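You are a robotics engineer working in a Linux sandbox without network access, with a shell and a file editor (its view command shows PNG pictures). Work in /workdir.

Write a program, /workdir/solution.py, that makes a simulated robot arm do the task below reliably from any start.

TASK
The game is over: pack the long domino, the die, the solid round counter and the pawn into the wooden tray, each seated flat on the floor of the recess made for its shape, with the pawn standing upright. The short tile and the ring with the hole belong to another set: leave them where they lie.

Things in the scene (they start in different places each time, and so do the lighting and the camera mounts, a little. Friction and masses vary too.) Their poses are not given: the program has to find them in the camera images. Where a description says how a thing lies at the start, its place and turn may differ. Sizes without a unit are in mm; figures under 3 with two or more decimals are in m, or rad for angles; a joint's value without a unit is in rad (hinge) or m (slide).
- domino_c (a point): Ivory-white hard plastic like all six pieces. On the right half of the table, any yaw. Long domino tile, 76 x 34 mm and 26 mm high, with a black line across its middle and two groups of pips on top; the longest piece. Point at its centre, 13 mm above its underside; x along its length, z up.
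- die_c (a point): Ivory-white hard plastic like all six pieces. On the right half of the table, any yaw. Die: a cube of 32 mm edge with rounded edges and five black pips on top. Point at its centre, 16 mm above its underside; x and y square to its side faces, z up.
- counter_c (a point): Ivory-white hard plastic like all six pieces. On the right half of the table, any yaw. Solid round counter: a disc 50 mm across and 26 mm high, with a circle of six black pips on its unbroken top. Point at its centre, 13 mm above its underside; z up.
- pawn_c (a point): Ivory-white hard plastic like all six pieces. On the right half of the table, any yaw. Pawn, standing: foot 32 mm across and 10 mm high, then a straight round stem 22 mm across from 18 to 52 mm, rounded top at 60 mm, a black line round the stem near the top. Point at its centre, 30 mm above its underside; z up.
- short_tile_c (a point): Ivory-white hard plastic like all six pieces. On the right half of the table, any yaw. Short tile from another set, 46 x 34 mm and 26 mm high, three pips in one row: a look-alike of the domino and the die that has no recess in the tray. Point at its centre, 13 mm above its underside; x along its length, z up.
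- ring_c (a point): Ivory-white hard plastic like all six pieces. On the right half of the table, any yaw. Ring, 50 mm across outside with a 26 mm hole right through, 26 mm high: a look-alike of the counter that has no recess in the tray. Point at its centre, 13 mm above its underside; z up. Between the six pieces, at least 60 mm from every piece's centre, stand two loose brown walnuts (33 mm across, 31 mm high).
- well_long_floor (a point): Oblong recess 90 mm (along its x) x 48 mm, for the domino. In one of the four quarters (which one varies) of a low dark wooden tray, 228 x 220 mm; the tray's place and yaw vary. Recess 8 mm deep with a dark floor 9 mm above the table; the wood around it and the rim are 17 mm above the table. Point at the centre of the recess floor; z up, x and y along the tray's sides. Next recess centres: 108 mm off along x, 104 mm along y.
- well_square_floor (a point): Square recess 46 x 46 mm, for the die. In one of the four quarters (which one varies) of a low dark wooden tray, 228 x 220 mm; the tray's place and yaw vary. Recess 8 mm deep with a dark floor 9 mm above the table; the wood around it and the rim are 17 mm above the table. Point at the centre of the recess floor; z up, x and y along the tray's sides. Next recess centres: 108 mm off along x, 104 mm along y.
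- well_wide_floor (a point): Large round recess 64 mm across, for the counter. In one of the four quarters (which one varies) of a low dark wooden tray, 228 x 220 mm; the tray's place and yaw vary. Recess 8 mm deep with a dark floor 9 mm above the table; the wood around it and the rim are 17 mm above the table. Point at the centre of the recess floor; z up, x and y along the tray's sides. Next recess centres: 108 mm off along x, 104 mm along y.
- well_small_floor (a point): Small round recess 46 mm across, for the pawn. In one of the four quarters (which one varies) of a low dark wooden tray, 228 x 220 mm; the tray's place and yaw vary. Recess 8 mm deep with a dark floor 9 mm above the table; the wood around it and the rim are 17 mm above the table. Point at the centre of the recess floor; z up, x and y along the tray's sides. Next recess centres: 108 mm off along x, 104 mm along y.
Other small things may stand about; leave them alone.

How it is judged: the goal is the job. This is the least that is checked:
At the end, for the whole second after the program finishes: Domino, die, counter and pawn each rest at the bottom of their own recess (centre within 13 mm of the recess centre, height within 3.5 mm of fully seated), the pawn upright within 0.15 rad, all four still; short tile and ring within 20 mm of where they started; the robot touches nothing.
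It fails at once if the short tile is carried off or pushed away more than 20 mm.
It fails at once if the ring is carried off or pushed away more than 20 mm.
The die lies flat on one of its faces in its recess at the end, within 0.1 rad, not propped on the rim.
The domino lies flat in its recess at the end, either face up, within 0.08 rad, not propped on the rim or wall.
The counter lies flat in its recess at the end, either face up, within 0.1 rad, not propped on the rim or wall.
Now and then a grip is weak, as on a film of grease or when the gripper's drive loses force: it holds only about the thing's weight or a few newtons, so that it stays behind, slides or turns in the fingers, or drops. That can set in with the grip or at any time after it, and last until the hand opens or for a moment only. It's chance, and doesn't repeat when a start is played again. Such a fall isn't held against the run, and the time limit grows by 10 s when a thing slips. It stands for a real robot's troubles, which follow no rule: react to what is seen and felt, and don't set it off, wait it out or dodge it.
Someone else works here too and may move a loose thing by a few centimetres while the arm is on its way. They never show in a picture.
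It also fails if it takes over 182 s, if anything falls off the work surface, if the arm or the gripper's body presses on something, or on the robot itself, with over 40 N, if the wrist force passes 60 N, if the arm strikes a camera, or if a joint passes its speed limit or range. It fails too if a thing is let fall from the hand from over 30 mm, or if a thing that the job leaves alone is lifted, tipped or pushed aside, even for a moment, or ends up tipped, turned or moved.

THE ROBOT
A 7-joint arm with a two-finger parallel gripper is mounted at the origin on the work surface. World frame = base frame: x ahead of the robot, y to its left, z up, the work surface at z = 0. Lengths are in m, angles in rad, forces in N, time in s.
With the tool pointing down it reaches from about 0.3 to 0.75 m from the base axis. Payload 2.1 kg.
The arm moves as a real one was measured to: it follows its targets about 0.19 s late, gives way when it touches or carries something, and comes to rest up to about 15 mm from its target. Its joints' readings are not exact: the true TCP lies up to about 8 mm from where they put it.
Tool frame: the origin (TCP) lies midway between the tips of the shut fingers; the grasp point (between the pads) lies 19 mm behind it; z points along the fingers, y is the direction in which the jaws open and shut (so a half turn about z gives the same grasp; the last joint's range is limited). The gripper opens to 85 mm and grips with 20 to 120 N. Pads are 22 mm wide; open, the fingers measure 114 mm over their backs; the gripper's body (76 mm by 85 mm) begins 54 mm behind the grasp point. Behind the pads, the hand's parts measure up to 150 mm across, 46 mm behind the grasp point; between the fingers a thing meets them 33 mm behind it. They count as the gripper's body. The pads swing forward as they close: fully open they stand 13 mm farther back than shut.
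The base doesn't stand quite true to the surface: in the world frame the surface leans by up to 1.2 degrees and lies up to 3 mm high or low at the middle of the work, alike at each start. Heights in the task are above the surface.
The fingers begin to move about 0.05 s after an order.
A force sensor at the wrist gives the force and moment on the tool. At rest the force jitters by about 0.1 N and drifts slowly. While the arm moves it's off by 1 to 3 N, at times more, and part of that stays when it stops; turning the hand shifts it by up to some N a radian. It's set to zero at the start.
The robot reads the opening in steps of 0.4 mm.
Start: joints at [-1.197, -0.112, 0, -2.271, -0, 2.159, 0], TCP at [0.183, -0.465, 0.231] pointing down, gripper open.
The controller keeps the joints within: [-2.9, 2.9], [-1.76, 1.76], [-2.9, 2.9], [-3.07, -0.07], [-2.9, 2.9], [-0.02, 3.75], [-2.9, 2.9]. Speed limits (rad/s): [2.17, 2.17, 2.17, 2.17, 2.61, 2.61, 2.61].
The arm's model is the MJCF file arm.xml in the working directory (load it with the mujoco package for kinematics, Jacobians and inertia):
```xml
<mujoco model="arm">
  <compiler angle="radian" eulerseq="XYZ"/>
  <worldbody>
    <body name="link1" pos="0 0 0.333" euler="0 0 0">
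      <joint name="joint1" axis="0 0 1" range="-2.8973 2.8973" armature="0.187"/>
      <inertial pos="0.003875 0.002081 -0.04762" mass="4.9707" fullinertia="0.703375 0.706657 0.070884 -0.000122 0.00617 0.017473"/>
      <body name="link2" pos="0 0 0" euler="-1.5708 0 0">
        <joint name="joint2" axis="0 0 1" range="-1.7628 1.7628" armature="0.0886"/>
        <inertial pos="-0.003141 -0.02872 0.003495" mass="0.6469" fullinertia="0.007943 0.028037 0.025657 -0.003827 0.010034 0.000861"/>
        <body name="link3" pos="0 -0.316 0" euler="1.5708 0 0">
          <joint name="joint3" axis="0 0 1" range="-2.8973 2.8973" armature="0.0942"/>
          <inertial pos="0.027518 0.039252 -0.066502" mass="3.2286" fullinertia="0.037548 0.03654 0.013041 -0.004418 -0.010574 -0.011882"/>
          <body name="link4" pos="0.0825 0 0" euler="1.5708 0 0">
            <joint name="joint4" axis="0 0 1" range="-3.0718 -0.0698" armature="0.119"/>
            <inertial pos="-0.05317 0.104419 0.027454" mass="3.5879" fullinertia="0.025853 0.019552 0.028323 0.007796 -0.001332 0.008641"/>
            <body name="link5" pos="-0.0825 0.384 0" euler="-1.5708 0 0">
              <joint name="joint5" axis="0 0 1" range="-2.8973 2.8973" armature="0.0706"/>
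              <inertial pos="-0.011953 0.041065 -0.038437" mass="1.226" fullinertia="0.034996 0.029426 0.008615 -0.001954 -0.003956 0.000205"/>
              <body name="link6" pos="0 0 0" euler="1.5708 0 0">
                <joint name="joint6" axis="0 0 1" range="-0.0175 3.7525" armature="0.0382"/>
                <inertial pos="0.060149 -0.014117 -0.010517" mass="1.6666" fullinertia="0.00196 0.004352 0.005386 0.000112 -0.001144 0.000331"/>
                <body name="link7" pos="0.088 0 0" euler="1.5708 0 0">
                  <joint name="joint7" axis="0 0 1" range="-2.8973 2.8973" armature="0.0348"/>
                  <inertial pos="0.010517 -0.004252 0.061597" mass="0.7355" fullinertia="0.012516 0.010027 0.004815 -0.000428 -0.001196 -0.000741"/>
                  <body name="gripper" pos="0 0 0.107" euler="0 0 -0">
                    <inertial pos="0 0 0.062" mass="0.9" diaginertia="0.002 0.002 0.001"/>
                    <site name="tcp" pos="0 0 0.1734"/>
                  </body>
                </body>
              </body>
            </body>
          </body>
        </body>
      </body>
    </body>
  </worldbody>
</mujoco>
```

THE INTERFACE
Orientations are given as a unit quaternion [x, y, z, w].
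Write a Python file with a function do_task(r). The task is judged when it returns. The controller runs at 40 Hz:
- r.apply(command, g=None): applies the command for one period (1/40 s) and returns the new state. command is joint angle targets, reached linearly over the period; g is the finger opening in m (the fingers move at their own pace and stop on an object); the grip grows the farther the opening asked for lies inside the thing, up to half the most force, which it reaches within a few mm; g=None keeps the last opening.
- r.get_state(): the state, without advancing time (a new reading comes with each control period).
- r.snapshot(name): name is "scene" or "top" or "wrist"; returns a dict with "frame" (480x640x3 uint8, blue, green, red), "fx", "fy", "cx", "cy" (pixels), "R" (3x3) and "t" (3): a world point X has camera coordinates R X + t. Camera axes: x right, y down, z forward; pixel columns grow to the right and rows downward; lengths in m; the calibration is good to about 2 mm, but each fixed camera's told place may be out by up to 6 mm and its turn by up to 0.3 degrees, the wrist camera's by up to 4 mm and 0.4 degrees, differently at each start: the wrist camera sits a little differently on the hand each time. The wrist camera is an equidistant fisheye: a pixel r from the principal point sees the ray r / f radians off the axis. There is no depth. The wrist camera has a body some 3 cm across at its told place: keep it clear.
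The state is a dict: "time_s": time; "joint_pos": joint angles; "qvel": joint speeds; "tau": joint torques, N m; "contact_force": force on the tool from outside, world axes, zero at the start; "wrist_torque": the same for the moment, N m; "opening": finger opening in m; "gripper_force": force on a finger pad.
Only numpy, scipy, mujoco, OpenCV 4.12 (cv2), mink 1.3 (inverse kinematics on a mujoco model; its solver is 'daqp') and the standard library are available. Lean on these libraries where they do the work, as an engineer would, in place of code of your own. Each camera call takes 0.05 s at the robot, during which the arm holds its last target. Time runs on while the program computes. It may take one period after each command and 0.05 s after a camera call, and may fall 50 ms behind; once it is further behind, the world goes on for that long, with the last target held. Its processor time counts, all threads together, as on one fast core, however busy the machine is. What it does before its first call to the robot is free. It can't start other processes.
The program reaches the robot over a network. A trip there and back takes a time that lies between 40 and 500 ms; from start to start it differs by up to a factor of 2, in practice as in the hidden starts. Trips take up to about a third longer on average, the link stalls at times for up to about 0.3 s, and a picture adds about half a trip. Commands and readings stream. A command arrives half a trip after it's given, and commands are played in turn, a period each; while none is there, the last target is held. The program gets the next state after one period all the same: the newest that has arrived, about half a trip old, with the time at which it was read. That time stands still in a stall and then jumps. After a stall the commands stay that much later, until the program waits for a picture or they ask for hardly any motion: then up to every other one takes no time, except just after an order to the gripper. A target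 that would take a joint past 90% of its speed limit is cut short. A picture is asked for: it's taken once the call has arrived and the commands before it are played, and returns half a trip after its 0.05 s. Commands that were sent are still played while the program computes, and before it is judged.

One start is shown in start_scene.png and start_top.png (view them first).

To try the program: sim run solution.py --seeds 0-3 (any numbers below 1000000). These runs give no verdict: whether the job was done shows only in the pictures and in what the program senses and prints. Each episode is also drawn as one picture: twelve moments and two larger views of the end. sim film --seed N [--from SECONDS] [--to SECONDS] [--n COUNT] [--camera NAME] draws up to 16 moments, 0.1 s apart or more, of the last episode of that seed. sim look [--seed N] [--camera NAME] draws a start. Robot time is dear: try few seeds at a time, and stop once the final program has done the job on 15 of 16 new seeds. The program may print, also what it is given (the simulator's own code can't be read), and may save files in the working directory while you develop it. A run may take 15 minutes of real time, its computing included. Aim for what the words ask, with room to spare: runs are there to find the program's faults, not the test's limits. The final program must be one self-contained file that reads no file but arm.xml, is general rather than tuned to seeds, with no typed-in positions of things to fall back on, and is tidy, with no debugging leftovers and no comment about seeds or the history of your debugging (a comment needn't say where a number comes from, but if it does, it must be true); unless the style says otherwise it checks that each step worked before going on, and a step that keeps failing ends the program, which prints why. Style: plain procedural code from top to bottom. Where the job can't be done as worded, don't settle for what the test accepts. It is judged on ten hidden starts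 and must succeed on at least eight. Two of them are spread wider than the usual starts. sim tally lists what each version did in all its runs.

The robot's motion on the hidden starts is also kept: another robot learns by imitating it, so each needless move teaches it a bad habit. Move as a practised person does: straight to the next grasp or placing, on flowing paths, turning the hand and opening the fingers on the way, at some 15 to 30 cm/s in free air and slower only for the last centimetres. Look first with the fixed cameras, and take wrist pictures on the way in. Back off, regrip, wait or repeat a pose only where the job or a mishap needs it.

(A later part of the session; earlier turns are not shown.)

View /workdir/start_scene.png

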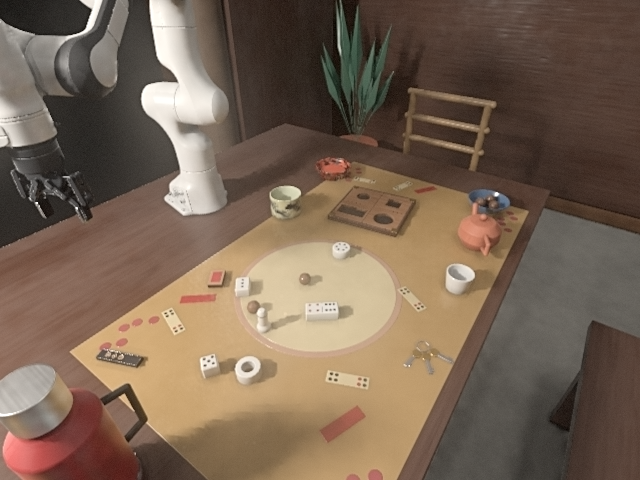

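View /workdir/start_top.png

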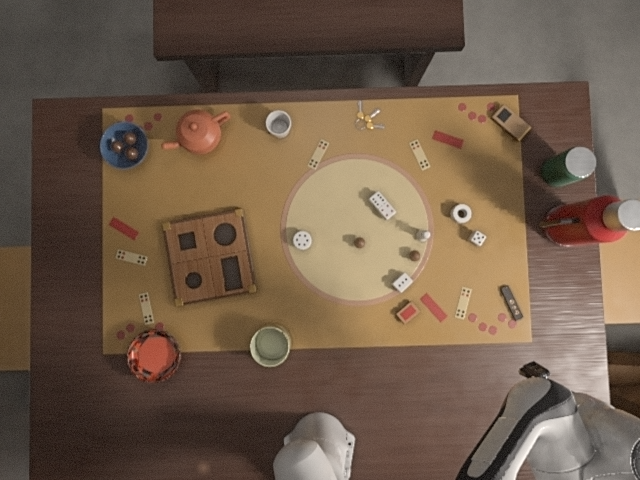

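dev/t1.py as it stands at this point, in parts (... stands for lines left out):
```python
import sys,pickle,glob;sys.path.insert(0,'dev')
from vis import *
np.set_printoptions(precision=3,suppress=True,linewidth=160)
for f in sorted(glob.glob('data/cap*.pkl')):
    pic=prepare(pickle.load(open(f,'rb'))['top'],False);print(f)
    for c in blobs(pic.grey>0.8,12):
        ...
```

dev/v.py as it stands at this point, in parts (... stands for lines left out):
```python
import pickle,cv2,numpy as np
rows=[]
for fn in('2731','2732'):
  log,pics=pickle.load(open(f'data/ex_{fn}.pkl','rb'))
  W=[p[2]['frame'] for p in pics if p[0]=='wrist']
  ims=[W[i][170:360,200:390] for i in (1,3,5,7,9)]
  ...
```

```bash
cd /workdir; cat > solution.py <<'E'
"""Pack the domino, the die, the counter and the pawn into their recesses in the tray.

The fixed cameras say roughly where everything is. One wrist picture on the way down to each
grasp and each placing says it exactly: the known outlines are fitted to the edges in it.
The arm is a soft spring with friction, so its targets lead the wanted path by the stretch
that this spring needs. A piece is let go when the wrist feels the floor of the recess.

Poses are 4x4 matrices. A "stance" of the hand is the array (x, y, z, yaw, lean) of the TCP.
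"""
import itertools
from types import SimpleNamespace

import cv2
import mink
import mujoco
import numpy as np
from scipy.optimize import least_squares, linear_sum_assignment
from scipy.spatial import cKDTree

cv2.setNumThreads(1)

# Length, width and height of the pieces; length and width of their recesses.
SIZE = {"pawn": (0.032, 0.032, 0.060), "domino": (0.076, 0.034, 0.026), "die": (0.032, 0.032, 0.032),
        "counter": (0.050, 0.050, 0.026), "tile": (0.046, 0.034, 0.026), "ring": (0.050, 0.050, 0.026)}
WELL = {"pawn": (0.046, 0.046), "domino": (0.090, 0.048), "die": (0.046, 0.046), "counter": (0.064, 0.064)}
ROUND = ("pawn", "counter", "ring")
WALNUT_RADIUS = 0.0165

# The tray: heights above the table, recess centres, outer size, and size within the dark border.
FLOOR_Z, WOOD_Z = 0.009, 0.017
QUARTERS = np.array([[1, 1], [-1, 1], [-1, -1], [1, -1]]) * [0.054, 0.052]
TRAY_SIZE, WOOD_SIZE = (0.228, 0.220), (0.216, 0.208)

# The hand. TIP_HEIGHT is how far above a piece's underside the finger tips hold it.
PAD_WIDTH, FINGER_THICKNESS, FULL_OPENING = 0.022, 0.0145, 0.085
TIP_HEIGHT = {"pawn": 0.024, "domino": 0.012, "die": 0.013, "counter": 0.012}
GRIP_WIDTH = {"pawn": 0.022, "domino": 0.034, "die": 0.032, "counter": 0.050}

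# The arm's springs and dampers (in the joints, and at the flange), its joints' friction and the
# steady torques they need, as fitted to recorded motion.
JOINT_SPRING, FLANGE_SPRING = np.array([40, 30, 50, 25, 35, 25, 10]), np.repeat([400, 15], 3)
JOINT_DAMPER, FLANGE_DAMPER = np.array([4, 6, 5, 5, 3, 2, 1]), np.repeat([37, 2], 3)
FRICTION = np.array([0.70, 1.03, 0.70, 0.68, 0.50, 0.72, 0.31])
STEADY_TORQUE = np.array([-0.15, -0.95, 0, 0.70, 0, 0.13, -0.03])

PERIOD = 1 / 40
SPEED, TURN_SPEED, TOUCH_SPEED = 0.28, 1.4, 0.02
LOOK_HEIGHT = 0.10
TRIES = 4


class GiveUp(Exception):
    """A step keeps failing."""


# ---------------------------------------------------------------- geometry

def pose(position, turn=np.eye(3)):
    T = np.eye(4)
    T[:3, :3], T[:3, 3] = turn, position
    return T


def turn_about(axis, angle):
    return cv2.Rodrigues(np.eye(3)["xyz".index(axis)] * angle)[0]


def transform(T, points):
    return points @ T[:3, :3].T + T[:3, 3]


def yaw_of(T):
    return np.arctan2(-T[0, 1], T[1, 1])


def wrap(angle, period=2 * np.pi):
    return (angle + period / 2) % period - period / 2


def hand_pose(stance):
    return pose(stance[:3], turn_about("z", stance[3]) @ turn_about("y", stance[4]) @ np.diag([1, -1, -1]))


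def circle(radius, z, count=24):
    a = np.arange(count) * 2 * np.pi / count
    return np.c_[radius * np.cos(a), radius * np.sin(a), np.full(count, z)]


def rectangle(length, width, z):
    return np.c_[np.sign(QUARTERS) * [length / 2, width / 2], np.full(4, z)]


def along(loop, spacing):
    """Evenly spaced points on a closed polygon, and the tangents there."""
    sides = np.roll(loop, -1, 0) - loop
    ends = np.cumsum(np.linalg.norm(sides, axis=1))
    s = np.arange(spacing / 2, ends[-1], spacing)
    i = np.searchsorted(ends, s)
    tangents = sides[i] / np.linalg.norm(sides[i], axis=1, keepdims=True)
    return loop[i] + sides[i] - tangents * (ends[i] - s)[:, None], tangents


def convex_parts(name):
    """A piece as the corners of its convex parts, about its centre."""
    length, width, height = SIZE[name]
    if name == "pawn":
        dome = [circle(0.011 * np.cos(a), 0.022 + 0.008 * np.sin(a)) for a in (0, 0.4, 0.8, 1.2)]
        return [np.vstack([circle(0.016, -0.030), circle(0.016, -0.020), circle(0.011, -0.012)]),
                np.vstack([circle(0.011, -0.012)] + dome)]
    levels = (-height / 2 + 0.001, height / 2 - 0.001)
    if name in ROUND:
        return [np.vstack([circle(length / 2, z) for z in levels])]
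    return [np.vstack([rectangle(length - 0.0005, width - 0.0005, z) for z in levels])]


PARTS = {name: convex_parts(name) for name in SIZE}


def footprint(name, T):
    """Points round the ground that a piece covers."""
    corners = transform(T, np.vstack(PARTS[name]))[:, :2]
    return along(corners[cv2.convexHull(np.float32(corners), returnPoints=False)[:, 0]], 0.003)[0]


def pad_retreat(opening):
    """How far the finger tips stand behind the TCP, as they swing on an arc."""
    return np.interp(opening, [0, 0.02, 0.035, 0.05, 0.07, 0.085], [0, 0.0009, 0.0024, 0.0046, 0.0088, 0.013])


# ---------------------------------------------------------------- pictures

def prepare(shot, fisheye):
    """A picture's camera model, and the white-balanced maps that the looking is done in."""
    smooth = cv2.GaussianBlur(shot["frame"].astype(np.float32), (0, 0), 0.8) + 2
    few = smooth[::4, ::4].reshape(-1, 3)
    white = few[(few.min(1) > 0.82 * few.max(1)) & (few[:, 1] > 0.8 * np.percentile(few[:, 1], 95))]
    gains = white.mean() / white.mean(0) if len(white) > 30 else np.ones(3, np.float32)
    blue, green, red = (channel * gain for channel, gain in zip(cv2.split(smooth), gains))
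    return SimpleNamespace(
        R=np.array(shot["R"]), eye=-np.array(shot["R"]).T @ shot["t"], fisheye=fisheye,
        focal=np.array([shot["fx"], shot["fy"]]), centre=np.array([shot["cx"], shot["cy"]]),
        light=0.114 * blue + 0.587 * green + 0.299 * red, red=red,
        grey=cv2.min(blue, cv2.min(green, red)) / cv2.max(blue, cv2.max(green, red)),
        yellow=(green - blue) / np.maximum(red - blue, 1), clear=np.ones(red.shape, np.uint8))


def project(pic, points):
    c = (points - pic.eye) @ pic.R.T
    if not pic.fisheye:
        return c[:, :2] / c[:, 2:] * pic.focal + pic.centre
    off_axis = np.hypot(c[:, :1], c[:, 1:2]) + 1e-12
    return c[:, :2] * np.arctan2(off_axis, c[:, 2:]) / off_axis * pic.focal + pic.centre


def on_plane(pic, pixels, z):
    """Where the rays through some pixels meet the level plane at height z."""
    u = (np.reshape(pixels, (-1, 2)) - pic.centre) / pic.focal
    angle = np.linalg.norm(u, axis=1, keepdims=True)
    rays = np.c_[u * np.sinc(angle / np.pi), np.cos(angle)] if pic.fisheye else np.c_[u, np.ones(len(u))]
    rays = rays @ pic.R
    return pic.eye + rays * (z - pic.eye[2]) / np.minimum(rays[:, 2:], -1e-3)


def sample(image, pixels):
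    """An image's values at a list or a grid of pixels; zero outside it."""
    values = cv2.remap(image, np.float32(pixels if pixels.ndim == 3 else pixels[None]), None, cv2.INTER_LINEAR)
    return values.reshape(pixels.shape[:-1])


def blobs(mask, least):
    """Outer contours of those patches in a mask that cover at least so many pixels."""
    contours = cv2.findContours(np.uint8(mask), cv2.RETR_EXTERNAL, cv2.CHAIN_APPROX_NONE)[0]
    return [c[:, 0] for c in contours if cv2.contourArea(c) >= least]


def opened(mask, width):
    """A mask without its parts that are narrower than so many pixels."""
    return cv2.morphologyEx(np.uint8(mask), cv2.MORPH_OPEN, np.ones((width, width), np.uint8))


def pixels_within(contour):
    """Pixels inside a contour, thinned out if there are many."""
    x, y, w, h = cv2.boundingRect(np.int32(contour))
    patch = cv2.fillPoly(np.zeros((h, w), np.uint8), [np.int32(contour) - [x, y]], 1)
    pixels = np.argwhere(patch)[:, ::-1] + [x, y]
    return pixels[::len(pixels) // 1500 + 1]


def hide(pic, points, margin=5):
    """Leave what lies behind the convex hull of some points out of all looking."""
    hull = cv2.convexHull(np.int32(project(pic, points)))
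    cv2.fillConvexPoly(pic.clear, hull, 0)
    cv2.polylines(pic.clear, [hull], True, 0, 2 * margin)


def describe(pic, contour, z):
    """Place, size and looks of a patch that lies at height z."""
    centre, size, angle = cv2.minAreaRect(np.float32(on_plane(pic, contour, z)[:, :2] * 1000))
    inside, xy = pixels_within(contour), np.array(centre) / 1000
    grey, light = sample(pic.grey, inside), sample(pic.light, inside)
    fringe = sample(pic.light, inside[:, None] + 2 * np.sign(QUARTERS))
    core = np.argsort(np.linalg.norm(on_plane(pic, inside, z)[:, :2] - xy, axis=1))[:len(inside) // 7 + 1]
    (darkest, brightest), greyest = np.percentile(fringe, [5, 95]), np.percentile(grey, 80)
    return SimpleNamespace(
        xy=xy, size=np.sort(size)[::-1] / 1000, yaw=np.radians(angle) + np.pi / 2 * (size[1] > size[0]),
        pixel=inside.mean(0), light=np.median(light), grey=greyest,
        contrast=1 - darkest / (brightest + 1), hole=np.mean(grey[core] < greyest - 0.1))


def ground_level(pic, image):
    """What an image with values up to 255 would show without the small things in it."""
    small = np.uint8(np.clip(cv2.resize(image, None, fx=1 / 4, fy=1 / 4, interpolation=cv2.INTER_AREA), 0, 255))
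    return cv2.resize(cv2.medianBlur(small, 55 if pic.fisheye else 13), image.shape[::-1]).astype(np.float32)


def within_reach(xy):
    return xy[0] > 0.15 and 0.26 < np.hypot(*xy) < 0.80


def white_patches(pic):
    """Patches that are bright, and greyer than the ground around them."""
    bright = pic.light > (75 if pic.fisheye else 100)
    peak = cv2.dilate(pic.grey * bright, np.ones((11, 11), np.uint8))
    least = np.maximum(np.maximum(0.80, peak - 0.13), 0.35 + 0.65 / 255 * ground_level(pic, 255 * pic.grey))
    mask = (pic.grey > least) & (pic.clear > 0)
    contours = blobs(opened(mask & bright, 5), 400) if pic.fisheye else blobs(mask, 4)
    patches = [describe(pic, c, 0.026) for c in contours]
    return [p for p in patches if within_reach(p.xy) and (pic.fisheye or p.light > 105 and p.contrast > 0.15)]


def find_walnuts(pic):
    """Centres of the round, dark, brown things."""
    brown = (pic.yellow > 0.1) & (pic.yellow < 0.5) & (pic.light < 0.8 * ground_level(pic, pic.light))
    filled = cv2.fillPoly(np.zeros_like(pic.clear), blobs(brown, 20), 1) & pic.clear
    patches = [describe(pic, c, 0.016) for c in blobs(opened(filled, 25 if pic.fisheye else 6), 20)]
    return [p.xy for p in patches if within_reach(p.xy) and 0.02 < p.size[1] and p.size[0] < 0.046]


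def find_clutter(pic):
    """Points round the other things that may stand near the pieces: cups, and boxes with a red label."""
    labels = [describe(pic, c, 0.015) for c in blobs((pic.yellow < 0.2) & (pic.grey < 0.6), 30)]
    things = [(p, 0.016) for p in labels if 0.026 < p.size[0] < 0.055]
    things += [(p, 0.005) for p in white_patches(pic) if p.size[1] > 0.058]
    return np.vstack([np.zeros((0, 2))] + [
        transform(pose(np.r_[p.xy, 0], turn_about("z", p.yaw)), along(rectangle(*p.size + rim, 0), 0.004)[0])[:, :2]
        for p, rim in things])


# ---------------------------------------------------------------- fitting outlines to edges

def white_inside(pic, lines):
    """Edge strength along lines of pixels that run outward from a white piece."""
    grey, light = sample(pic.grey, lines), np.log(sample(pic.light, lines) + 1)
    return np.maximum(-np.gradient(grey, axis=1), 0) / 0.025 + np.abs(np.gradient(light, axis=1)) / 0.12


def dark_inside(pic, lines):
    """Edge strength along lines of pixels that run outward from something dark."""
    light = sample(pic.light, lines)
    return np.gradient(light, axis=1) / (0.08 * light.max(axis=1, keepdims=True) + 1)


def in_picture(pic, T, points, tangents):
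    """Pixels and outward normals of an outline that runs anticlockwise as the camera sees it."""
    pixels = project(pic, transform(T, points))
    ahead = project(pic, transform(T, points + 1e-4 * tangents)) - pixels
    return pixels, np.c_[-ahead[:, 1], ahead[:, 0]] / np.linalg.norm(ahead, axis=1, keepdims=True)


def slide(pic, T, outline, image, reach, stride):
    """Slide an outline over an image, looking for higher values inside it than outside.

    Returns the best score and the pose, moved level, that gives it.
    """
    pixels, normals = in_picture(pic, T, *outline(T))
    every = max(len(pixels) // 50, 1)
    pixels, normals = pixels[::every], normals[::every] * stride
    steps = np.arange(-reach, reach + 1, stride)
    shifts = np.stack(np.meshgrid(steps, steps), -1).reshape(-1, 1, 2)
    inner, outer = shifts + pixels - normals, shifts + pixels + normals
    seen = sample(pic.clear, inner) & sample(pic.clear, outer)
    scores = np.mean(np.clip(sample(image, inner) - sample(image, outer), -0.3, 1) * seen, axis=1)
    middle = project(pic, T[None, :3, 3])[0]
    before, after = on_plane(pic, [middle, middle + shifts[scores.argmax(), 0]], T[2, 3])
    return scores.max(), pose(T[:3, 3] + after - before, T[:3, :3])


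def fit_edges(pic, start, outline, strength, slack, reaches, axes=np.eye(3)):
    """Move a pose until its outline lies on edges in the picture.

    slack is how far the pose is likely to be out along and about the given axes (0: not at all),
    and reaches are the widths of the search, in pixels, in each round.
    Returns the share of the visible outline that has an edge under it, and the pose.
    """
    slack = np.array(slack, float)
    free = np.flatnonzero(slack)

    def moved(x):
        step = np.zeros(6)
        step[free] = x * slack[free]
        return pose(start[:3, 3] + axes @ step[:3], cv2.Rodrigues(axes @ step[3:])[0] @ start[:3, :3])

    def misses(x):
        return np.sum((project(pic, transform(moved(x), points)) - found) * normals, axis=1)

    def residuals(x):
        miss = misses(x)
        return np.r_[weight * miss / np.hypot(1, miss / max(reach / 2.5, 1)), 2 * x]

    x = np.zeros(len(free))
    for reach in reaches:
        points, tangents = outline(moved(x))
        pixels, normals = in_picture(pic, moved(x), points, tangents)
        offsets = np.arange(-reach - 1, reach + 2)
        lines = pixels[:, None] + offsets[:, None] * normals[:, None]
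        seen = sample(pic.clear, lines).min(axis=1) > 0
        if seen.sum() < 12:
            return 0.0, start
        points, pixels, normals = points[seen], pixels[seen], normals[seen]
        edge = strength(pic, lines[seen])
        best = 1 + np.argmax((edge * (1 - 0.4 * (offsets / reach) ** 2))[:, 1:-1], axis=1)
        before, peak, after = (edge[np.arange(len(best)), best + k] for k in (-1, 0, 1))
        shift = offsets[best] + np.clip((after - before) / 2 / np.maximum(2 * peak - before - after, 1e-6), -1, 1)
        found, weight = pixels + shift[:, None] * normals, np.clip(peak, 0, 1)
        x = least_squares(residuals, x, method="lm", max_nfev=30, ftol=1e-3).x
    return np.sum(weight * (np.abs(misses(x)) < 1.5)) / max(len(weight), 0.5 * len(seen)), moved(x)


def hull_loop(pic, T, corners):
    """Those corners of a convex body that form its outline, anticlockwise as the camera sees it."""
    pixels = np.float32(project(pic, transform(T, corners)))
    return corners[cv2.convexHull(pixels, clockwise=True, returnPoints=False)[:, 0]]


def top_face(name, T):
    """Corners of the face of a piece that points most nearly up."""
    corners, axis = PARTS[name][-1], np.argmax(np.abs(T[2, :3]))
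    return corners[corners[:, axis] * T[2, axis] > 0]


def piece_outline(pic, name, T):
    """Points and tangents of a piece's silhouette and of the rim of its top face."""
    loops = [hull_loop(pic, T, part) for part in PARTS[name]]
    if name != "pawn":
        loops.append(hull_loop(pic, T, top_face(name, T)))
    outlines = [along(loop, 0.003) for loop in loops]
    if name == "pawn":
        for i, other in enumerate(loops[::-1]):
            cover = np.float32(project(pic, transform(T, other)))
            pixels = project(pic, transform(T, outlines[i][0]))
            bare = [cv2.pointPolygonTest(cover, pixel, False) < 0 for pixel in pixels]
            outlines[i] = [a[bare] for a in outlines[i]]
    return [np.vstack(a) for a in zip(*outlines)]


def tray_outline(pic, layout, T):
    """The tray's edges that are dark on one side: its border, and the recess rims that hide their walls."""
    eye = transform(np.linalg.inv(T), pic.eye)
    points, tangents = along(rectangle(*WOOD_SIZE, WOOD_Z)[::-1], 0.006)
    off_corners = np.max(np.array(WOOD_SIZE) / 2 - np.abs(points[:, :2]), axis=1) > 0.018
    outlines = [(points[off_corners], tangents[off_corners])]
    for name, centre in layout.items():
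        rim = circle(WELL[name][0] / 2, WOOD_Z, 48) if name in ROUND else rectangle(*WELL[name], WOOD_Z)
        points, tangents = along(rim + np.r_[centre, 0], 0.003)
        hiding = np.cross(tangents, eye - points)[:, 2] < 0.01
        outlines.append((points[hiding], tangents[hiding]))
    return [np.vstack(a) for a in zip(*outlines)]


def pad_outline(opening):
    """The free edges of the two finger pads, in the tool frame."""
    x, z, points, tangents = PAD_WIDTH / 2, -pad_retreat(opening), [], []
    for side in (1, -1):
        y = side * opening / 2
        corners = np.array([[-x, y + side * 0.005, z], [-x, y, z], [x, y, z], [x, y, z - 0.020]])[::side]
        for a, b in zip(corners, corners[1:]):
            points.append(np.linspace(a, b, 12)[2:-2])
            tangents.append(np.tile((a - b) / np.linalg.norm(b - a), (8, 1)))
    return np.vstack(points), np.vstack(tangents)


# ---------------------------------------------------------------- the view from the fixed cameras

def find_tray(pic):
    """The tray's pose, and the centre of each piece's recess in the tray's frame."""
    around = cv2.morphologyEx(pic.red, cv2.MORPH_CLOSE, np.ones((33, 33), np.uint8))
    dark = (pic.red < 0.72 * around) | ((pic.red < 0.9 * around) & (pic.grey > 0.75))
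    wells = [describe(pic, c, WOOD_Z) for c in blobs(opened(dark, 7), 100)]
    wells = [w for w in wells if within_reach(w.xy) and w.size[0] < 0.11]
    guesses = []
    for oblong, quarter in itertools.product([w for w in wells if w.size[0] > 1.4 * w.size[1]], range(4)):
        turn = turn_about("z", oblong.yaw)
        places = oblong.xy + (QUARTERS - QUARTERS[quarter]) @ turn[:2, :2].T
        gaps, nearest = cKDTree([w.xy for w in wells]).query(places)
        if gaps.sum() < 0.06:
            guesses.append((gaps.sum(), pose(np.r_[places.mean(0), 0], turn), quarter, nearest))
    if not guesses:
        return None
    _, start, oblong, nearest = min(guesses, key=lambda guess: guess[0])
    wide, *small = sorted(set(range(4)) - {oblong}, key=lambda i: -wells[nearest[i]].size.prod())
    fits = []
    for square, round_ in (small, small[::-1]):
        layout = dict(zip(("domino", "counter", "die", "pawn"), QUARTERS[[oblong, wide, square, round_]]))
        _, T = fit_edges(pic, start, lambda T: tray_outline(pic, layout, T), dark_inside,
                         [0.01, 0.01, 0, 0, 0, 0.1], (4, 3))
        corners = transform(T, np.r_[layout["die"], 0] + rectangle(0.036, 0.036, WOOD_Z))
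        fits.append((sample(pic.red, project(pic, corners)).mean(), T, layout))
    return min(fits, key=lambda fit: fit[0])[1:]


def unlikeness(top, scene, patch, name):
    """How badly a patch in the top picture suits a piece that lies as the task describes."""
    size, tolerance = ((0.024, 0.018), 0.015) if name == "pawn" else (SIZE[name][:2], 0.006)
    from_side = project(scene, on_plane(top, patch.pixel, SIZE[name][2] - 0.008)) + np.mgrid[-6:7, -6:7].T
    return (np.abs(patch.size - size).sum() / tolerance
            + 3 * (name != "pawn") * abs(patch.hole - (name == "ring"))
            + max(0.93 - patch.grey, 0) / 0.05 + max(165 - patch.light, 0) / 20
            + min(max(0.9 - sample(scene.grey, from_side).max(), 0) / 0.04, 4))


def find_pieces(top, scene):
    """Poses of the six pieces."""
    patches = white_patches(top)
    cost = [[unlikeness(top, scene, patch, name) for patch in patches] for name in SIZE]
    found = {}
    for i, j in zip(*linear_sum_assignment(cost)):
        name, patch = list(SIZE)[i], patches[j]
        xy = on_plane(top, patch.pixel, 0.045)[0, :2] if name == "pawn" else patch.xy
        found[name] = pose(np.r_[xy, SIZE[name][2] / 2], turn_about("z", patch.yaw))
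    return found


def survey(r):
    """What lies where. The shift is what the wrist camera later adds to the top camera's places."""
    for _ in range(TRIES):
        top, scene = prepare(r.snapshot("top"), False), prepare(r.snapshot("scene"), False)
        tray, pieces = find_tray(top), find_pieces(top, scene)
        if tray and len(pieces) == len(SIZE):
            return SimpleNamespace(tray=tray[0], layout=tray[1], pieces=pieces, walnuts=find_walnuts(top),
                                   clutter=find_clutter(top), shift=None)
    raise GiveUp("the fixed cameras don't show the tray and the six pieces")


# ---------------------------------------------------------------- moving the arm

def start_arm(r):
    model = mujoco.MjModel.from_xml_path("arm.xml")
    posture = mink.PostureTask(model, cost=[0, 0, 0.05, 0, 0, 0, 0])
    posture.set_target(np.zeros(7))
    arm = SimpleNamespace(
        r=r, model=model, data=mujoco.MjData(model), ik=mink.Configuration(model),
        tasks=[mink.FrameTask("tcp", "site", position_cost=1, orientation_cost=1), posture],
        state=r.get_state(), speed=np.zeros(7), sense=np.zeros(7), grip=FULL_OPENING, mounts=[])
    q = arm.state["joint_pos"]
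    arm.ik.update(q)
    arm.stance = np.r_[felt_pose(arm)[:3, 3], q[0] - q[6], 0]
    return arm


def felt_pose(arm):
    """The hand's pose by the newest joint readings."""
    arm.data.qpos[:] = arm.state["joint_pos"]
    mujoco.mj_kinematics(arm.model, arm.data)
    return pose(arm.data.site("tcp").xpos, arm.data.site("tcp").xmat.reshape(3, 3))


def solve_joints(arm, ik, stance):
    arm.tasks[0].set_target(mink.SE3.from_matrix(hand_pose(stance)))
    for _ in range(2):
        ik.integrate_inplace(mink.solve_ik(ik, arm.tasks, 1.0, "daqp", damping=1e-5), 1.0)
    return ik.q


def step(arm, stance):
    """One period toward a stance, with the spring stretched to beat inertia, damping and friction."""
    before = arm.ik.q
    q = solve_joints(arm, arm.ik, stance)
    speed = (q - before) / PERIOD
    arm.sense += (np.sign(speed) - arm.sense) * (1 - np.exp(-np.abs(q - before) / 0.001))
    arm.data.qpos[:] = q
    mujoco.mj_forward(arm.model, arm.data)
    J, inertial = np.zeros((6, 7)), np.zeros(7)
    mujoco.mj_jacBody(arm.model, arm.data, J[:3], J[3:], arm.model.body("gripper").id)
    mujoco.mj_mulM(arm.model, arm.data, inertial, np.clip((speed - arm.speed) / PERIOD, -5, 5))
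    torque = (inertial + (np.diag(JOINT_DAMPER) + J.T * FLANGE_DAMPER @ J) @ speed
              + FRICTION * arm.sense + STEADY_TORQUE)
    stretch = np.linalg.solve(np.diag(JOINT_SPRING) + J.T * FLANGE_SPRING @ J, torque)
    arm.stance, arm.speed = np.array(stance), speed
    arm.state = arm.r.apply(np.clip(q + stretch, *arm.model.jnt_range.T), arm.grip)


def leg(change, speed=SPEED, ease=0.45):
    """A change of stance, period by period: at a steady speed, easing in and out."""
    time = max(np.linalg.norm(change[:3]) / speed, np.abs(change[3:]).max() / TURN_SPEED)
    pace = np.convolve(np.ones(max(round(time / PERIOD), 6)), np.hanning(round(ease / PERIOD) + 2)[1:-1])
    return np.outer(np.cumsum(pace) / pace.sum(), change)


def blend(start, *legs):
    """The path that results from overlapping legs, each given with the period in which it begins."""
    periods = np.arange(max(begin + len(moves) for begin, moves in legs))
    return start + sum(moves[np.clip(periods - begin, 0, len(moves) - 1)] * (periods >= begin)[:, None]
                       for begin, moves in legs)


def up(height):
    return np.array([0, 0, height, 0, 0])


def follow(arm, path, stop=None):
    """Follow a path. If the stop test comes true, brake along the path and return False."""
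    for i, stance in enumerate(path):
        step(arm, stance)
        if stop and stop():
            periods = int(np.clip(np.abs(arm.speed).max() * 25, 2, 12))
            for at in i + np.cumsum(np.linspace(1, 0, periods + 1)[1:]):
                step(arm, np.array([np.interp(at, np.arange(len(path)), column) for column in path.T]))
            return False
    return True


def wait_for(arm, test, longest):
    for _ in range(round(longest / PERIOD)):
        if test():
            return True
        step(arm, arm.stance)
    return False


def travel(arm, goal, opening=None, stop=None):
    """Rise clear of things, sweep across and sink to the goal, all in one curve."""
    start = arm.stance
    top = max(start[2], goal[2])
    rise, across, sink = leg(up(top - start[2]), 0.2, 0.35), leg((goal - start) * [1, 1, 0, 1, 1]), leg(up(goal[2] - top), 0.15)
    clear = int(np.argmax(start[2] + rise[:, 2] >= min(start[2] + 0.025, 0.06, top) - 1e-6))
    path = blend(start, (0, rise), (clear, across), (max(clear + len(across) - len(sink), 0), sink))
    periods = itertools.count()

    def on_the_way():
        if opening and next(periods) == min(clear + 8, len(path) - 1):
            arm.grip = opening
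        return stop and stop()

    return follow(arm, path, on_the_way)


def way_down(start, goal, creep):
    """Line up over the goal early in the descent, and creep the last bit of the way to it."""
    across = leg((goal - start) * [1, 1, 0, 1, 1], 0.1, 0.3)
    fast = leg(up(goal[2] + creep - start[2]), 0.16, 0.4)
    begin = max(len(across) - len(fast) // 2 - 2, 0)
    slow = leg(up(-creep), TOUCH_SPEED, 0.15)
    return blend(start, (0, across), (begin, fast), (begin + len(fast) - 10, slow))


def feels(arm, force):
    """A test for an upward push on the hand, beyond what it feels now, in two readings running."""
    rest, pushes = arm.state["contact_force"][2], {}

    def test():
        pushes[arm.state["time_s"]] = arm.state["contact_force"][2] - rest
        return len(pushes) > 1 and min(list(pushes.values())[-2:]) > force

    return test


def nearest_yaw(arm, xy, yaw, period):
    """Of the equivalent yaws, the one with the least turn of the last joint that keeps it well in range."""
    joint = arm.ik.q[6]
    options = wrap(np.arctan2(xy[1], xy[0]) - yaw + np.arange(0, 2 * np.pi - 0.01, period))
    cost = np.abs(options - joint) + 2 * np.maximum(np.abs(options) - 1.7, 0) + 100 * (np.abs(options) > 2.7)
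    return np.arctan2(xy[1], xy[0]) - options[cost.argmin()]


# ---------------------------------------------------------------- the view from the wrist

def wrist_picture(arm, calibrate=False):
    """A wrist picture with the hand masked out. The open pads show how the camera really sits."""
    pic = prepare(arm.r.snapshot("wrist"), True)
    arm.state = arm.r.get_state()
    pic.hand, opening = felt_pose(arm), arm.state["opening"]
    axes = pic.hand[:3, :3]
    if calibrate:
        pads = pad_outline(opening)
        _, T = slide(pic, pic.hand, lambda T: pads, -np.log(pic.light) / 0.6, 16, 2)
        score, T = fit_edges(pic, T, lambda T: pads, dark_inside, [0.004, 0.004, 0.004, 0, 0, 0], (6, 4, 3), axes)
        error = axes.T @ (pic.hand[:3, 3] - T[:3, 3])
        if score > 0.5 and np.abs(error).max() < 0.007:
            arm.mounts.append(error)
    if arm.mounts:
        pic.eye = pic.eye + axes @ np.median(arm.mounts, axis=0)
    tip, y = -pad_retreat(opening), opening / 2
    blocks = [(0.011, (y, y + 0.008), (tip, tip - 0.038)), (0.011, (y + 0.008, y + 0.015), (tip - 0.016, tip - 0.045)),
              (0.013, (y + 0.002, y + 0.045), (tip - 0.040, -0.1)), (0.014, (0, 0.05), (-0.076, -0.1))]
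    for side, (x, ys, zs) in itertools.product((1, -1), blocks):
        hide(pic, transform(pic.hand, np.array(list(itertools.product((-x, x), side * np.array(ys), zs)))))
    return pic


def is_upright(name, T):
    return name == "die" or abs(T[2, 2]) > 0.8


def match_piece(pic, name, start, any_yaw):
    """Fit a piece near a pose. Returns the score and the pose."""
    def outline(T):
        return piece_outline(pic, name, T)

    turns = name not in ROUND or not is_upright(name, start)
    span = {"die": np.pi / 2, "pawn": 2 * np.pi}.get(name, np.pi) if turns and any_yaw else 0.1
    image = pic.grey / 0.12
    _, T = max((slide(pic, pose(start[:3, 3], turn_about("z", a) @ start[:3, :3]), outline, image, 27, 3)
                for a in np.arange(0, span, np.pi / 14)), key=lambda found: found[0])
    score, T = fit_edges(pic, T, outline, white_inside, [0.01, 0.01, 0.002, 0, 0, 0.2 * turns], (6, 3))
    return score - misfit(pic, name, T), T


def misfit(pic, name, T):
    """Evidence against a fitted piece: colour on its top face, or its white going on beyond its outline."""
    corners = np.vstack(PARTS[name])
    rim = project(pic, transform(T, along(hull_loop(pic, T, corners), 0.003)[0]))
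    outward = rim - rim.mean(0)
    beyond = rim + 7 * outward / np.linalg.norm(outward, axis=1, keepdims=True)
    face = project(pic, transform(T, hull_loop(pic, T, top_face(name, T))))
    inside = pixels_within(face.mean(0) + (0.5 if name == "counter" else 0.85) * (face - face.mean(0)))
    inside, beyond = (p[sample(pic.clear, p) > 0] for p in (inside, beyond))
    if not len(inside) or not len(beyond):
        return 1.0
    grey = sample(pic.grey, inside)
    level, light = np.percentile(grey, 75), np.percentile(sample(pic.light, inside), 75)
    coloured = np.mean(grey < max(level - 0.13, 0.8)) * (name != "ring") * (0.3 if name == "pawn" else 1)
    spill = np.mean((sample(pic.grey, beyond) > level - 0.04) & (np.abs(sample(pic.light, beyond) / light - 1) < 0.1))
    return 2 * max(coloured - 0.06, 0) + 2 * spill


def locate(pic, name, expected, seeds):
    """A piece's pose near where it is expected, or else at the best of the seed places, or None."""
    score, T = match_piece(pic, name, expected, False)
    if score < 0.65:
        for xy in seeds:
            score, T = max((score, T), match_piece(pic, name, pose(np.r_[xy, expected[2, 3]], expected[:3, :3]), True),
                           key=lambda fit: fit[0])
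    print("   locate", name, round(score, 2), np.round((T - expected)[:3, 3] * 1000, 1))  # DEV
    return T if score > 0.45 else None


def update_table(pic, world, name):
    """Take the place of a piece and of its neighbours from a wrist picture. Returns whether it was seen."""
    patches = [p.xy for p in white_patches(pic)]

    def seeds(T, reach):
        return [xy for xy in patches if np.linalg.norm(xy - T[:2, 3]) < reach]

    target = world.pieces[name]
    seen = {other: locate(pic, other, T, seeds(T, 0.09 if other == name else 0.055))
            for other, T in world.pieces.items() if np.linalg.norm(T[:2, 3] - target[:2, 3]) < 0.13}
    seen = {other: T for other, T in seen.items() if T is not None}
    shifts = [T[:2, 3] - world.pieces[other][:2, 3] for other, T in seen.items()]
    shifts = [shift for shift in shifts if np.linalg.norm(shift) < 0.025]
    if world.shift is None and shifts:
        world.shift = np.median(shifts, axis=0)
        for T in [world.tray, *world.pieces.values()]:
            T[:2, 3] += world.shift
        world.walnuts, world.clutter = [xy + world.shift for xy in world.walnuts], world.clutter + world.shift
    world.pieces.update(seen)
    fresh = find_walnuts(pic)
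    world.walnuts = fresh + [xy for xy in world.walnuts if all(np.linalg.norm(xy - new) > 0.03 for new in fresh)]
    return name in seen


def update_tray(pic, world):
    """Take the tray's pose from a wrist picture. Returns whether it was seen."""
    def outline(T):
        return tray_outline(pic, world.layout, T)

    image = -np.log(pic.red) / 0.4
    level = [pose(world.tray[:3, 3], turn_about("z", yaw_of(world.tray) + a)) for a in np.arange(-5, 6) * 0.05]
    for starts, reach in ((level[5:6], 40), (level, 120)):
        _, T = max((slide(pic, start, outline, image, reach, 4) for start in starts), key=lambda found: found[0])
        score, T = fit_edges(pic, T, outline, dark_inside, [0.01, 0.01, 0.005, 0.01, 0.01, 0.05], (9, 5, 3))
        print("   tray", round(score, 2), np.round((T - world.tray)[:3, 3] * 1000, 1), np.round(T[2] * 1000, 1))  # DEV
        if score > 0.6:
            world.tray = T
            return True
    return False


def refine_hold(pic, name, hold):
    """How a piece sits in the fingers now: it may have slid, or turned about the axis of the pinch."""
    score, T = fit_edges(pic, pic.hand @ hold, lambda T: piece_outline(pic, name, T), white_inside,
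                         [0.004, 0.0007, 0.003, 0, 0.05, 0], (12, 6, 3), pic.hand[:3, :3])
    seen = np.linalg.inv(pic.hand) @ T
    print("   hold", round(score, 2), np.round((seen - hold)[:3, 3] * 1000, 1), np.round(cv2.Rodrigues(seen[:3, :3] @ hold[:3, :3].T)[0].ravel(), 3))  # DEV
    return seen if score > 0.5 else hold


# ---------------------------------------------------------------- picking and placing

def finger_room(points, xy, yaw, width):
    """The free gap beside a piece, on the tighter of the two sides where the fingers come down."""
    x, y = np.abs((points - xy) @ turn_about("z", yaw)[:2, :2]).T
    beside = np.maximum(x - PAD_WIDTH / 2 - 0.002, 0)
    return np.min(np.maximum(y - width / 2, 0) + 3 * beside, initial=1)


def plan_grasp(arm, world, name):
    """The stance and opening for a grasp that keeps clear of the neighbours with little turning."""
    T, width = world.pieces[name], GRIP_WIDTH[name]
    solid = [footprint(other, at) for other, at in world.pieces.items() if other != name]
    solid += [xy + circle(WALNUT_RADIUS, 0)[:, :2] for xy in world.walnuts]
    if not on_tray(world, T[:2, 3]):
        solid.append(transform(world.tray, along(rectangle(*TRAY_SIZE, 0), 0.004)[0])[:, :2])
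    solid = np.vstack(solid)
    level = np.arctan2(T[1, 3], T[0, 3]) - arm.ik.q[6]
    yaws = {"domino": [yaw_of(T)], "die": yaw_of(T) + np.array([0, np.pi / 2])}.get(name, level + np.arange(24) * np.pi / 24)
    options = []
    for yaw, offset in itertools.product(yaws, (0, -0.007, 0.007, -0.014, 0.014) if name == "domino" else (0,)):
        xy = T[:2, 3] + offset * T[:2, 0]
        yaw = nearest_yaw(arm, xy, yaw, np.pi)
        room, loose_room = (min(finger_room(points, xy, yaw, width), 0.034) for points in (solid, world.clutter))
        merit = room + 0.4 * loose_room - 0.003 * abs(yaw - level) - 0.2 * abs(offset)
        options.append((merit, xy, yaw, room))
    _, xy, yaw, room = max(options, key=lambda option: option[0])
    opening = min(width + 2 * np.clip((room - FINGER_THICKNESS) / 2, 0.005, 0.010), FULL_OPENING)
    z = T[2, 3] - SIZE[name][2] / 2 + TIP_HEIGHT[name] - pad_retreat(width)
    print("   grasp room", round(room * 1000), "opening", round(opening * 1000))  # DEV
    return np.r_[xy, z, yaw, 0], opening


def on_tray(world, xy):
    return np.all(np.abs(transform(np.linalg.inv(world.tray), np.r_[xy, 0])[:2]) < np.array(TRAY_SIZE) / 2)


def look_stance(stance, name):
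    return np.r_[stance[:2], LOOK_HEIGHT + 0.015 * (name == "pawn"), stance[3:]]


def pick(arm, world, name):
    """Grasp a piece. Returns its pose in the tool frame, or None if it isn't held."""
    for _ in range(TRIES):
        grasp, opening = plan_grasp(arm, world, name)
        travel(arm, look_stance(grasp, name), opening=max(opening, 0.05))
        if not update_table(wrist_picture(arm, calibrate=True), world, name):
            return None
        grasp, opening = plan_grasp(arm, world, name)
        if np.linalg.norm(grasp[:2] - arm.stance[:2]) < 0.06:
            break
    arm.grip = opening
    bumped = feels(arm, 8)
    if not follow(arm, way_down(arm.stance, grasp, 0.003), bumped):
        return None
    width = GRIP_WIDTH[name]
    arm.grip = width - 0.012
    wait_for(arm, lambda: bumped() or arm.state["gripper_force"] > 15 or arm.state["opening"] < width - 0.006, 1.5)
    print("   grip", np.round((felt_pose(arm)[:3, 3] - grasp[:3]) * 1000, 1), arm.state["opening"], arm.state["gripper_force"])  # DEV
    if bumped() or abs(arm.state["opening"] - width) > 0.004:
        return None
    hold = np.linalg.inv(felt_pose(arm)) @ world.pieces[name]
    hold[1, 3] = 0
    if name not in ROUND:
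        hold[:3, :3] = np.round(hold[:3, :3])
    return hold


def plan_placing(arm, world, name, hold):
    """The stance in which the held piece stands in the middle of its recess."""
    seat = transform(world.tray, np.r_[world.layout[name], FLOOR_Z + SIZE[name][2] / 2])
    if name in ROUND:
        yaw = nearest_yaw(arm, seat, arm.stance[3], 0.02)
    else:
        yaw = nearest_yaw(arm, seat, yaw_of(world.tray), np.pi / 2 if name == "die" else np.pi)
    turn = hand_pose(np.r_[0, 0, 0, yaw, 0])
    return np.r_[seat - transform(turn, hold[:3, 3]), yaw, 0]


def place(arm, world, name, hold):
    """Carry the held piece to its recess and seat it. Returns False if it is lost on the way."""
    width = GRIP_WIDTH[name]

    def lost():
        if arm.state["opening"] > width - 0.006:
            world.pieces[name] = felt_pose(arm) @ hold
            return False
        return True

    for _ in range(TRIES):
        if not travel(arm, look_stance(plan_placing(arm, world, name, hold), name), stop=lost):
            return False
        pic = wrist_picture(arm)
        if lost():
            return False
        hold = refine_hold(pic, name, hold)
        hide(pic, transform(pic.hand @ hold, np.vstack(PARTS[name])))
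        if not update_tray(pic, world):
            continue
        goal, touches = plan_placing(arm, world, name, hold), feels(arm, 3)
        if follow(arm, way_down(arm.stance, goal - up(0.004), 0.012), lambda: touches() or lost()):
            follow(arm, arm.stance + leg(up(-0.012), TOUCH_SPEED / 2, 0.1), lambda: touches() or lost())
        if lost():
            return False
        off = felt_pose(arm)[:3, 3] - goal[:3]
        print("   touch", np.round(off * 1000, 1), np.round(arm.state["contact_force"], 1), round((arm.stance - goal)[2] * 1000, 1))  # DEV
        if off[2] > 0.005 and np.linalg.norm(off[:2]) > 0.004:
            continue
        arm.grip = min(width + 0.016, FULL_OPENING)
        follow(arm, arm.stance + leg(up(goal[2] + off[2] - arm.stance[2]), 0.05, 0.1))
        if not wait_for(arm, lambda: arm.state["opening"] > width + 0.004, 2):
            raise GiveUp("the fingers don't open")
        return True
    raise GiveUp(f"the {name} won't go into its recess")


def inspect_tray(arm, world):
    """Withdraw to where the whole tray shows. Returns the pieces that don't sit in their recesses."""
    yaw = arm.stance[3]
    travel(arm, np.r_[world.tray[:2, 3] + 0.045 * np.array([np.cos(yaw), np.sin(yaw)]), 0.18, yaw, 0])
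    pic = wrist_picture(arm)
    update_tray(pic, world)
    astray = []
    for name, centre in world.layout.items():
        seat = world.tray @ pose(np.r_[centre, FLOOR_Z + SIZE[name][2] / 2])
        T = locate(pic, name, seat, [])
        if T is None or np.abs((np.linalg.inv(seat) @ T)[:2, 3]).max() > 0.005:
            astray.append(name)
    return astray


def pack(arm, world, name):
    for _ in range(TRIES):
        print(name, arm.state["time_s"])  # DEV
        hold = pick(arm, world, name)
        if hold is not None and place(arm, world, name, hold):
            return
        print(f"The {name} isn't in the hand; trying again.")
        arm.grip = min(GRIP_WIDTH[name] + 0.02, FULL_OPENING)
        T = world.pieces[name]
        world.pieces[name] = pose(np.r_[T[:2, 3], SIZE[name][2] / 2], turn_about("z", yaw_of(T)))
    raise GiveUp(f"the {name} can't be picked up and carried")


def do_task(r):
    arm = start_arm(r)
    try:
        world = survey(r)
        todo = list(WELL)
        while todo:
            # The pawn goes first, as it is tall enough to be in the hand's way; then the nearest piece.
            name = min(todo, key=lambda n: (n != "pawn", np.linalg.norm(world.pieces[n][:2, 3] - arm.stance[:2])))
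            pack(arm, world, name)
            todo.remove(name)
        print("astray", inspect_tray(arm, world))
    except GiveUp as reason:
        print(f"Stopped: {reason}.")
E
cat > dev/mk.py <<'E'
# builds a recording copy of the solution
import sys
s=open('solution.py').read()
s+='''

_do_task=do_task
def do_task(r):
    import pickle,os,time
    log=[];pics=[];box={}
    class R:
        def get_state(s): return r.get_state()
        def apply(s,q,g=None):
            st=r.apply(q,g);a=box['arm'];log.append((q,a.stance.copy(),st,g,a.ik.q));return st
        def snapshot(s,n):
            p=r.snapshot(n);pics.append((n,len(log),p,r.get_state()));return p
    global start_arm
    sa=start_arm
    def start_arm(rr):
        box['arm']=sa(rr);return box['arm']
    HOOK
    try:_do_task(R())
    finally:
        n=f'data/run_{os.getpid()}.pkl';pickle.dump((log,pics),open(n,'wb'));print(n,np.round(np.array(box['arm'].mounts)*1000,1).tolist())
'''.replace('HOOK',open(sys.argv[1]).read().strip() if len(sys.argv)>1 else 'pass')
open('dev/rec.py','w').write(s)
E
cat > dev/t7.py <<'E'
import sys,pickle,glob,time;sys.path.insert(0,'.')
from solution import *
np.set_printoptions(precision=1,suppress=True,linewidth=160)
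for f in sorted(glob.glob('data/cap*.pkl')):
    d=pickle.load(open(f,'rb'));r=SimpleNamespace(snapshot=lambda n:d[n]);t=time.time();w=survey(r);print(round(time.time()-t,2),len(w.walnuts),[x*1000//1 for x in w.walnuts],len(w.clutter),w.pieces['pawn'][:2,3]*1000)
for fn in('2731','2732'):
  log,pics=pickle.load(open(f'data/ex_{fn}.pkl','rb'));d={'top':pics[0][2],'scene':[p[2] for p in pics if p[0]=='scene'][0]}
  r=SimpleNamespace(snapshot=lambda n:d[n],get_state=lambda:d['s']);d['s']=pics[0][3];arm=start_arm(r);w=survey(r)
  for i,(n,k,sh,s) in enumerate(p for p in pics if p[0]=='wrist'):
    d['wrist']=sh;d['s']=s;t=time.time();pic=wrist_picture(arm,i<12)
    if i<12:
        name=min(w.pieces,key=lambda n:np.linalg.norm(w.pieces[n][:2,3]-pic.hand[:2,3]));print(name,update_table(pic,w,name),arm.mounts[-1]*1000,[x*1000//1 for x in w.walnuts],round(time.time()-t,3))
    else: update_tray(pic,w)
E
python dev/t7.py
```

```text
0.12 2 [array([ 168., -558.]), array([456., 248.])] 326 [ 533.3 -314.5]
0.16 4 [array([ 218., -276.]), array([267., 380.]), array([495., 241.]), array([604., 247.])] 224 [ 406.6 -508.6]
0.11 4 [array([ 167., -287.]), array([ 221., -275.]), array([223., 527.]), array([597., 114.])] 152 [ 654.5 -125.6]
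0.1 2 [array([362., 225.]), array([500., 287.])] 45 [ 326.6 -288.2]
0.11 3 [array([ 217., -274.]), array([467., 180.]), array([599., 247.])] 311 [ 644.3 -222. ]
0.12 2 [array([499., 272.]), array([ 556., -336.])] 196 [516.5   7.3]
0.11 4 [array([226., 197.]), array([ 342., -212.]), array([408., 260.]), array([525., 355.])] 147 [ 410.4 -133.4]
0.11 2 [array([ 158., -299.]), array([479., 252.])] 149 [ 658.8 -233.7]
0.12 2 [array([ 164., -550.]), array([496., 329.])] 96 [ 605.8 -186.6]
0.14 1 [array([496., 204.])] 190 [ 566.9 -170.1]
0.11 4 [array([180., 504.]), array([219., 524.]), array([ 218., -272.]), array([529., 136.])] 185 [ 564. -151.]
0.15 3 [array([ 161., -557.]), array([479., 231.]), array([512., 329.])] 256 [ 477.8 -402.2]
   locate domino 0.72 [10.  -9.4 -2.1]
   locate counter 0.92 [10.6 -9.2  0.9]
counter True [4.7 6.6 3.8] [array([ 438., -297.]), array([373., 216.]), array([510., 278.])] 0.049
   locate domino 0.47 [-11.1  -8.8   0. ]
   locate counter 0.94 [-4.6  1.5  0.9]
counter True [-3.3  3.9  1.3] [array([ 433., -295.]), array([373., 216.]), array([510., 278.])] 0.072
   locate pawn 0.94 [-10.8  -2.4  -0.7]
pawn True [-3.3  3.9  1.3] [array([ 433., -295.]), array([373., 216.]), array([510., 278.])] 0.032
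   locate pawn 0.93 [ 0.6  3.6 -0.6]
pawn True [-3.1  4.   1.4] [array([ 431., -292.]), array([373., 216.]), array([510., 278.])] 0.035
   locate domino 0.85 [4.2 9.1 2.1]
   locate counter 0.11 [-1.5 -3.1  0.4]
   locate tile 0.93 [-7.5  3.   1.5]
domino True [-3.1  4.   1.4] [array([ 433., -290.]), array([ 506., -137.]), array([373., 216.]), array([510., 278.])] 0.062
   locate domino 0.73 [-0.4  1.2  1.1]
   locate counter 0.28 [41.  34.8  0.9]
   locate tile 0.9 [-0.4  1.3  0.8]
domino True [-3.   4.   1.4] [array([ 431., -290.]), array([ 506., -135.]), array([373., 216.]), array([510., 278.])] 0.062
   locate domino 0.8 [ 2.  -1.7  1.8]
   locate die 0.82 [-5.8  3.5 -0.9]
   locate tile 0.85 [ 2.3 -3.7 -0.4]
tile True [-2.2  4.8  1. ] [array([ 508., -139.]), array([ 433., -295.]), array([373., 216.]), array([510., 278.])] 0.059
   locate domino 0.86 [-0.5  0.7  0.6]
   locate die 0.76 [ 0.   2.  -1.2]
   locate tile 0.81 [-0.9  1.2 -0.3]
tile True [-3.4  3.8  1.1] [array([ 507., -138.]), array([ 436., -289.]), array([373., 216.]), array([510., 278.])] 0.058
   locate die 0.76 [ 0.  -3.1  0.8]
   locate tile 0.87 [ 0.5 -1.3  1.7]
die True [-0.4  1.8  0.6] [array([ 508., -139.]), array([ 436., -289.]), array([373., 216.]), array([510., 278.])] 0.045
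   locate die 0.87 [-0.9  1.5  1.3]
   locate tile 0.77 [-0.5  0.9 -0.3]
die True [-3.3  3.9  1.2] [array([ 508., -139.]), array([ 436., -289.]), array([373., 216.]), array([510., 278.])] 0.041
   locate ring 0.9 [-5.1  2.7  2.1]
ring True [-3.3  3.9  1.2] [array([ 513., -137.]), array([ 436., -293.]), array([373., 216.]), array([510., 278.])] 0.029
   locate ring 0.94 [-0.6  1.3  0.6]
ring True [-3.3  3.9  1.4] [array([ 436., -284.]), array([ 513., -137.]), array([373., 216.]), array([510., 278.])] 0.032
   tray 1.0 [-3.4  4.4  0.5] [ -8.9  -7.1 999.9   0.5]
   tray 1.0 [-1.5  0.1  0.2] [-10.7  -5.4 999.9   0.8]
   tray 0.99 [ 0.   0.1 -0.4] [  -8.    -1.9 1000.     0.3]
   tray 0.89 [-1.5  0.4  0.4] [  -8.9   -1.7 1000.     0.7]
   tray 0.92 [1.9 3.2 0.7] [  -4.2    2.1 1000.     1.4]
   tray 0.83 [-0.6  0.1 -0. ] [  -7.3    3.  1000.     1.4]
   tray 0.94 [ 0.7 -1.   1.7] [-10.1  -2.  999.9   3.1]
   tray 0.82 [-1.4  0.7 -0.5] [  -2.7   -2.3 1000.     2.7]
   tray 0.8 [-0.2 -2.1 -0.3] [-13.   -6.4 999.9   2.4]
   tray 0.76 [-0.6  0.1 -0.1] [-14.3  -5.2 999.9   2.3]
   locate pawn 1.0 [ 13.6 -24.5  -0.7]
   locate ring 0.97 [ 11.8 -18.    1.5]
ring True [3.6 2.1 2.3] [array([ 531., -257.]), array([ 180., -576.]), array([468., 230.])] 0.049
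   locate pawn 0.98 [-3.8  1.4  0.3]
   locate ring 0.98 [-3.9  1.1  1.1]
ring True [-2.8  0.2  0.6] [array([ 527., -255.]), array([ 180., -576.]), array([468., 230.])] 0.038
   locate pawn 0.85 [-4.1 -1.7 -0.6]
   locate ring 0.83 [-4.5 -0.3  0. ]
pawn True [-4.7  2.6  2.6] [array([ 523., -256.]), array([ 180., -576.]), array([468., 230.])] 0.034
   locate pawn 0.93 [ 1.2  0.3 -0.8]
   locate die 0.75 [-10.5   1.9  -0.3]
   locate ring 0.46 [ 1.3  0.7 -0.2]
pawn True [-2.5  0.2  0.9] [array([ 524., -255.]), array([ 180., -576.]), array([468., 230.])] 0.055
   locate die 0.85 [ 2.   0.1 -0.8]
die True [-2.5  0.2  0.9] [array([ 526., -255.]), array([ 517., -121.]), array([ 180., -576.]), array([468., 230.])] 0.029
   locate die 0.79 [ 1.8  0.2 -0.5]
die True [-2.5  0.2  0.9] [array([ 529., -253.]), array([ 518., -119.]), array([ 180., -576.]), array([468., 230.])] 0.03
   locate counter 0.96 [-2.   3.6 -1.1]
counter True [-1.3  2.   0.8] [array([ 522., -123.]), array([ 530., -257.]), array([ 180., -576.]), array([468., 230.])] 0.029
   locate counter 0.95 [-1.4  1.6 -0.3]
counter True [-2.7  0.1  0.7] [array([ 520., -122.]), array([ 528., -256.]), array([ 180., -576.]), array([468., 230.])] 0.029
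   locate tile 0.75 [-2.6  6.1 -0.4]
tile True [-2.7  0.1  0.7] [array([ 535., -257.]), array([ 520., -122.]), array([ 180., -576.]), array([468., 230.])] 0.027
   locate tile 0.86 [-0.2  1.1  0.3]
tile True [-2.7  0.1  0.8] [array([ 535., -257.]), array([ 520., -122.]), array([ 180., -576.]), array([468., 230.])] 0.025
   locate domino 0.94 [-1.4  5.4  0.7]
domino True [-2.7  0.1  0.8] [array([ 525., -124.]), array([465., 237.]), array([ 534., -256.]), array([ 180., -576.])] 0.029
   locate domino 0.85 [-1.   0.5  0.1]
domino True [-2.7  0.1  0.7] [array([ 524., -124.]), array([465., 237.]), array([ 534., -256.]), array([ 180., -576.])] 0.028
   tray 1.0 [-0.4  8.9 -0.6] [   5.4   -2.3 1000.    -0.6]
   tray 0.97 [-1.3  0.2  0.4] [   7.2   -3.2 1000.    -0.3]
   tray 1.0 [2.1 0.6 0.5] [   7.2   -4.4 1000.     0.3]
   tray 0.98 [-1.2  0.1  0.3] [  9.1  -5.2 999.9   0.6]
   tray 0.99 [-1.   2.4  0.3] [   1.    -5.  1000.     0.8]
   tray 0.99 [-1.   0.4  0.4] [   3.8   -4.7 1000.     1.2]
   tray 1.0 [ 2.8 -0.7  0.8] [   8.8   -2.2 1000.     2. ]
   tray 1.0 [-1.2  0.1  0. ] [   7.4   -2.  1000.     2. ]
   tray 0.98 [-0.6 -1.4 -0.8] [  9.9  -1.9 999.9   1.2]
   tray 0.97 [-0.6 -0.  -0.1] [   8.7   -2.  1000.     1.1]
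```

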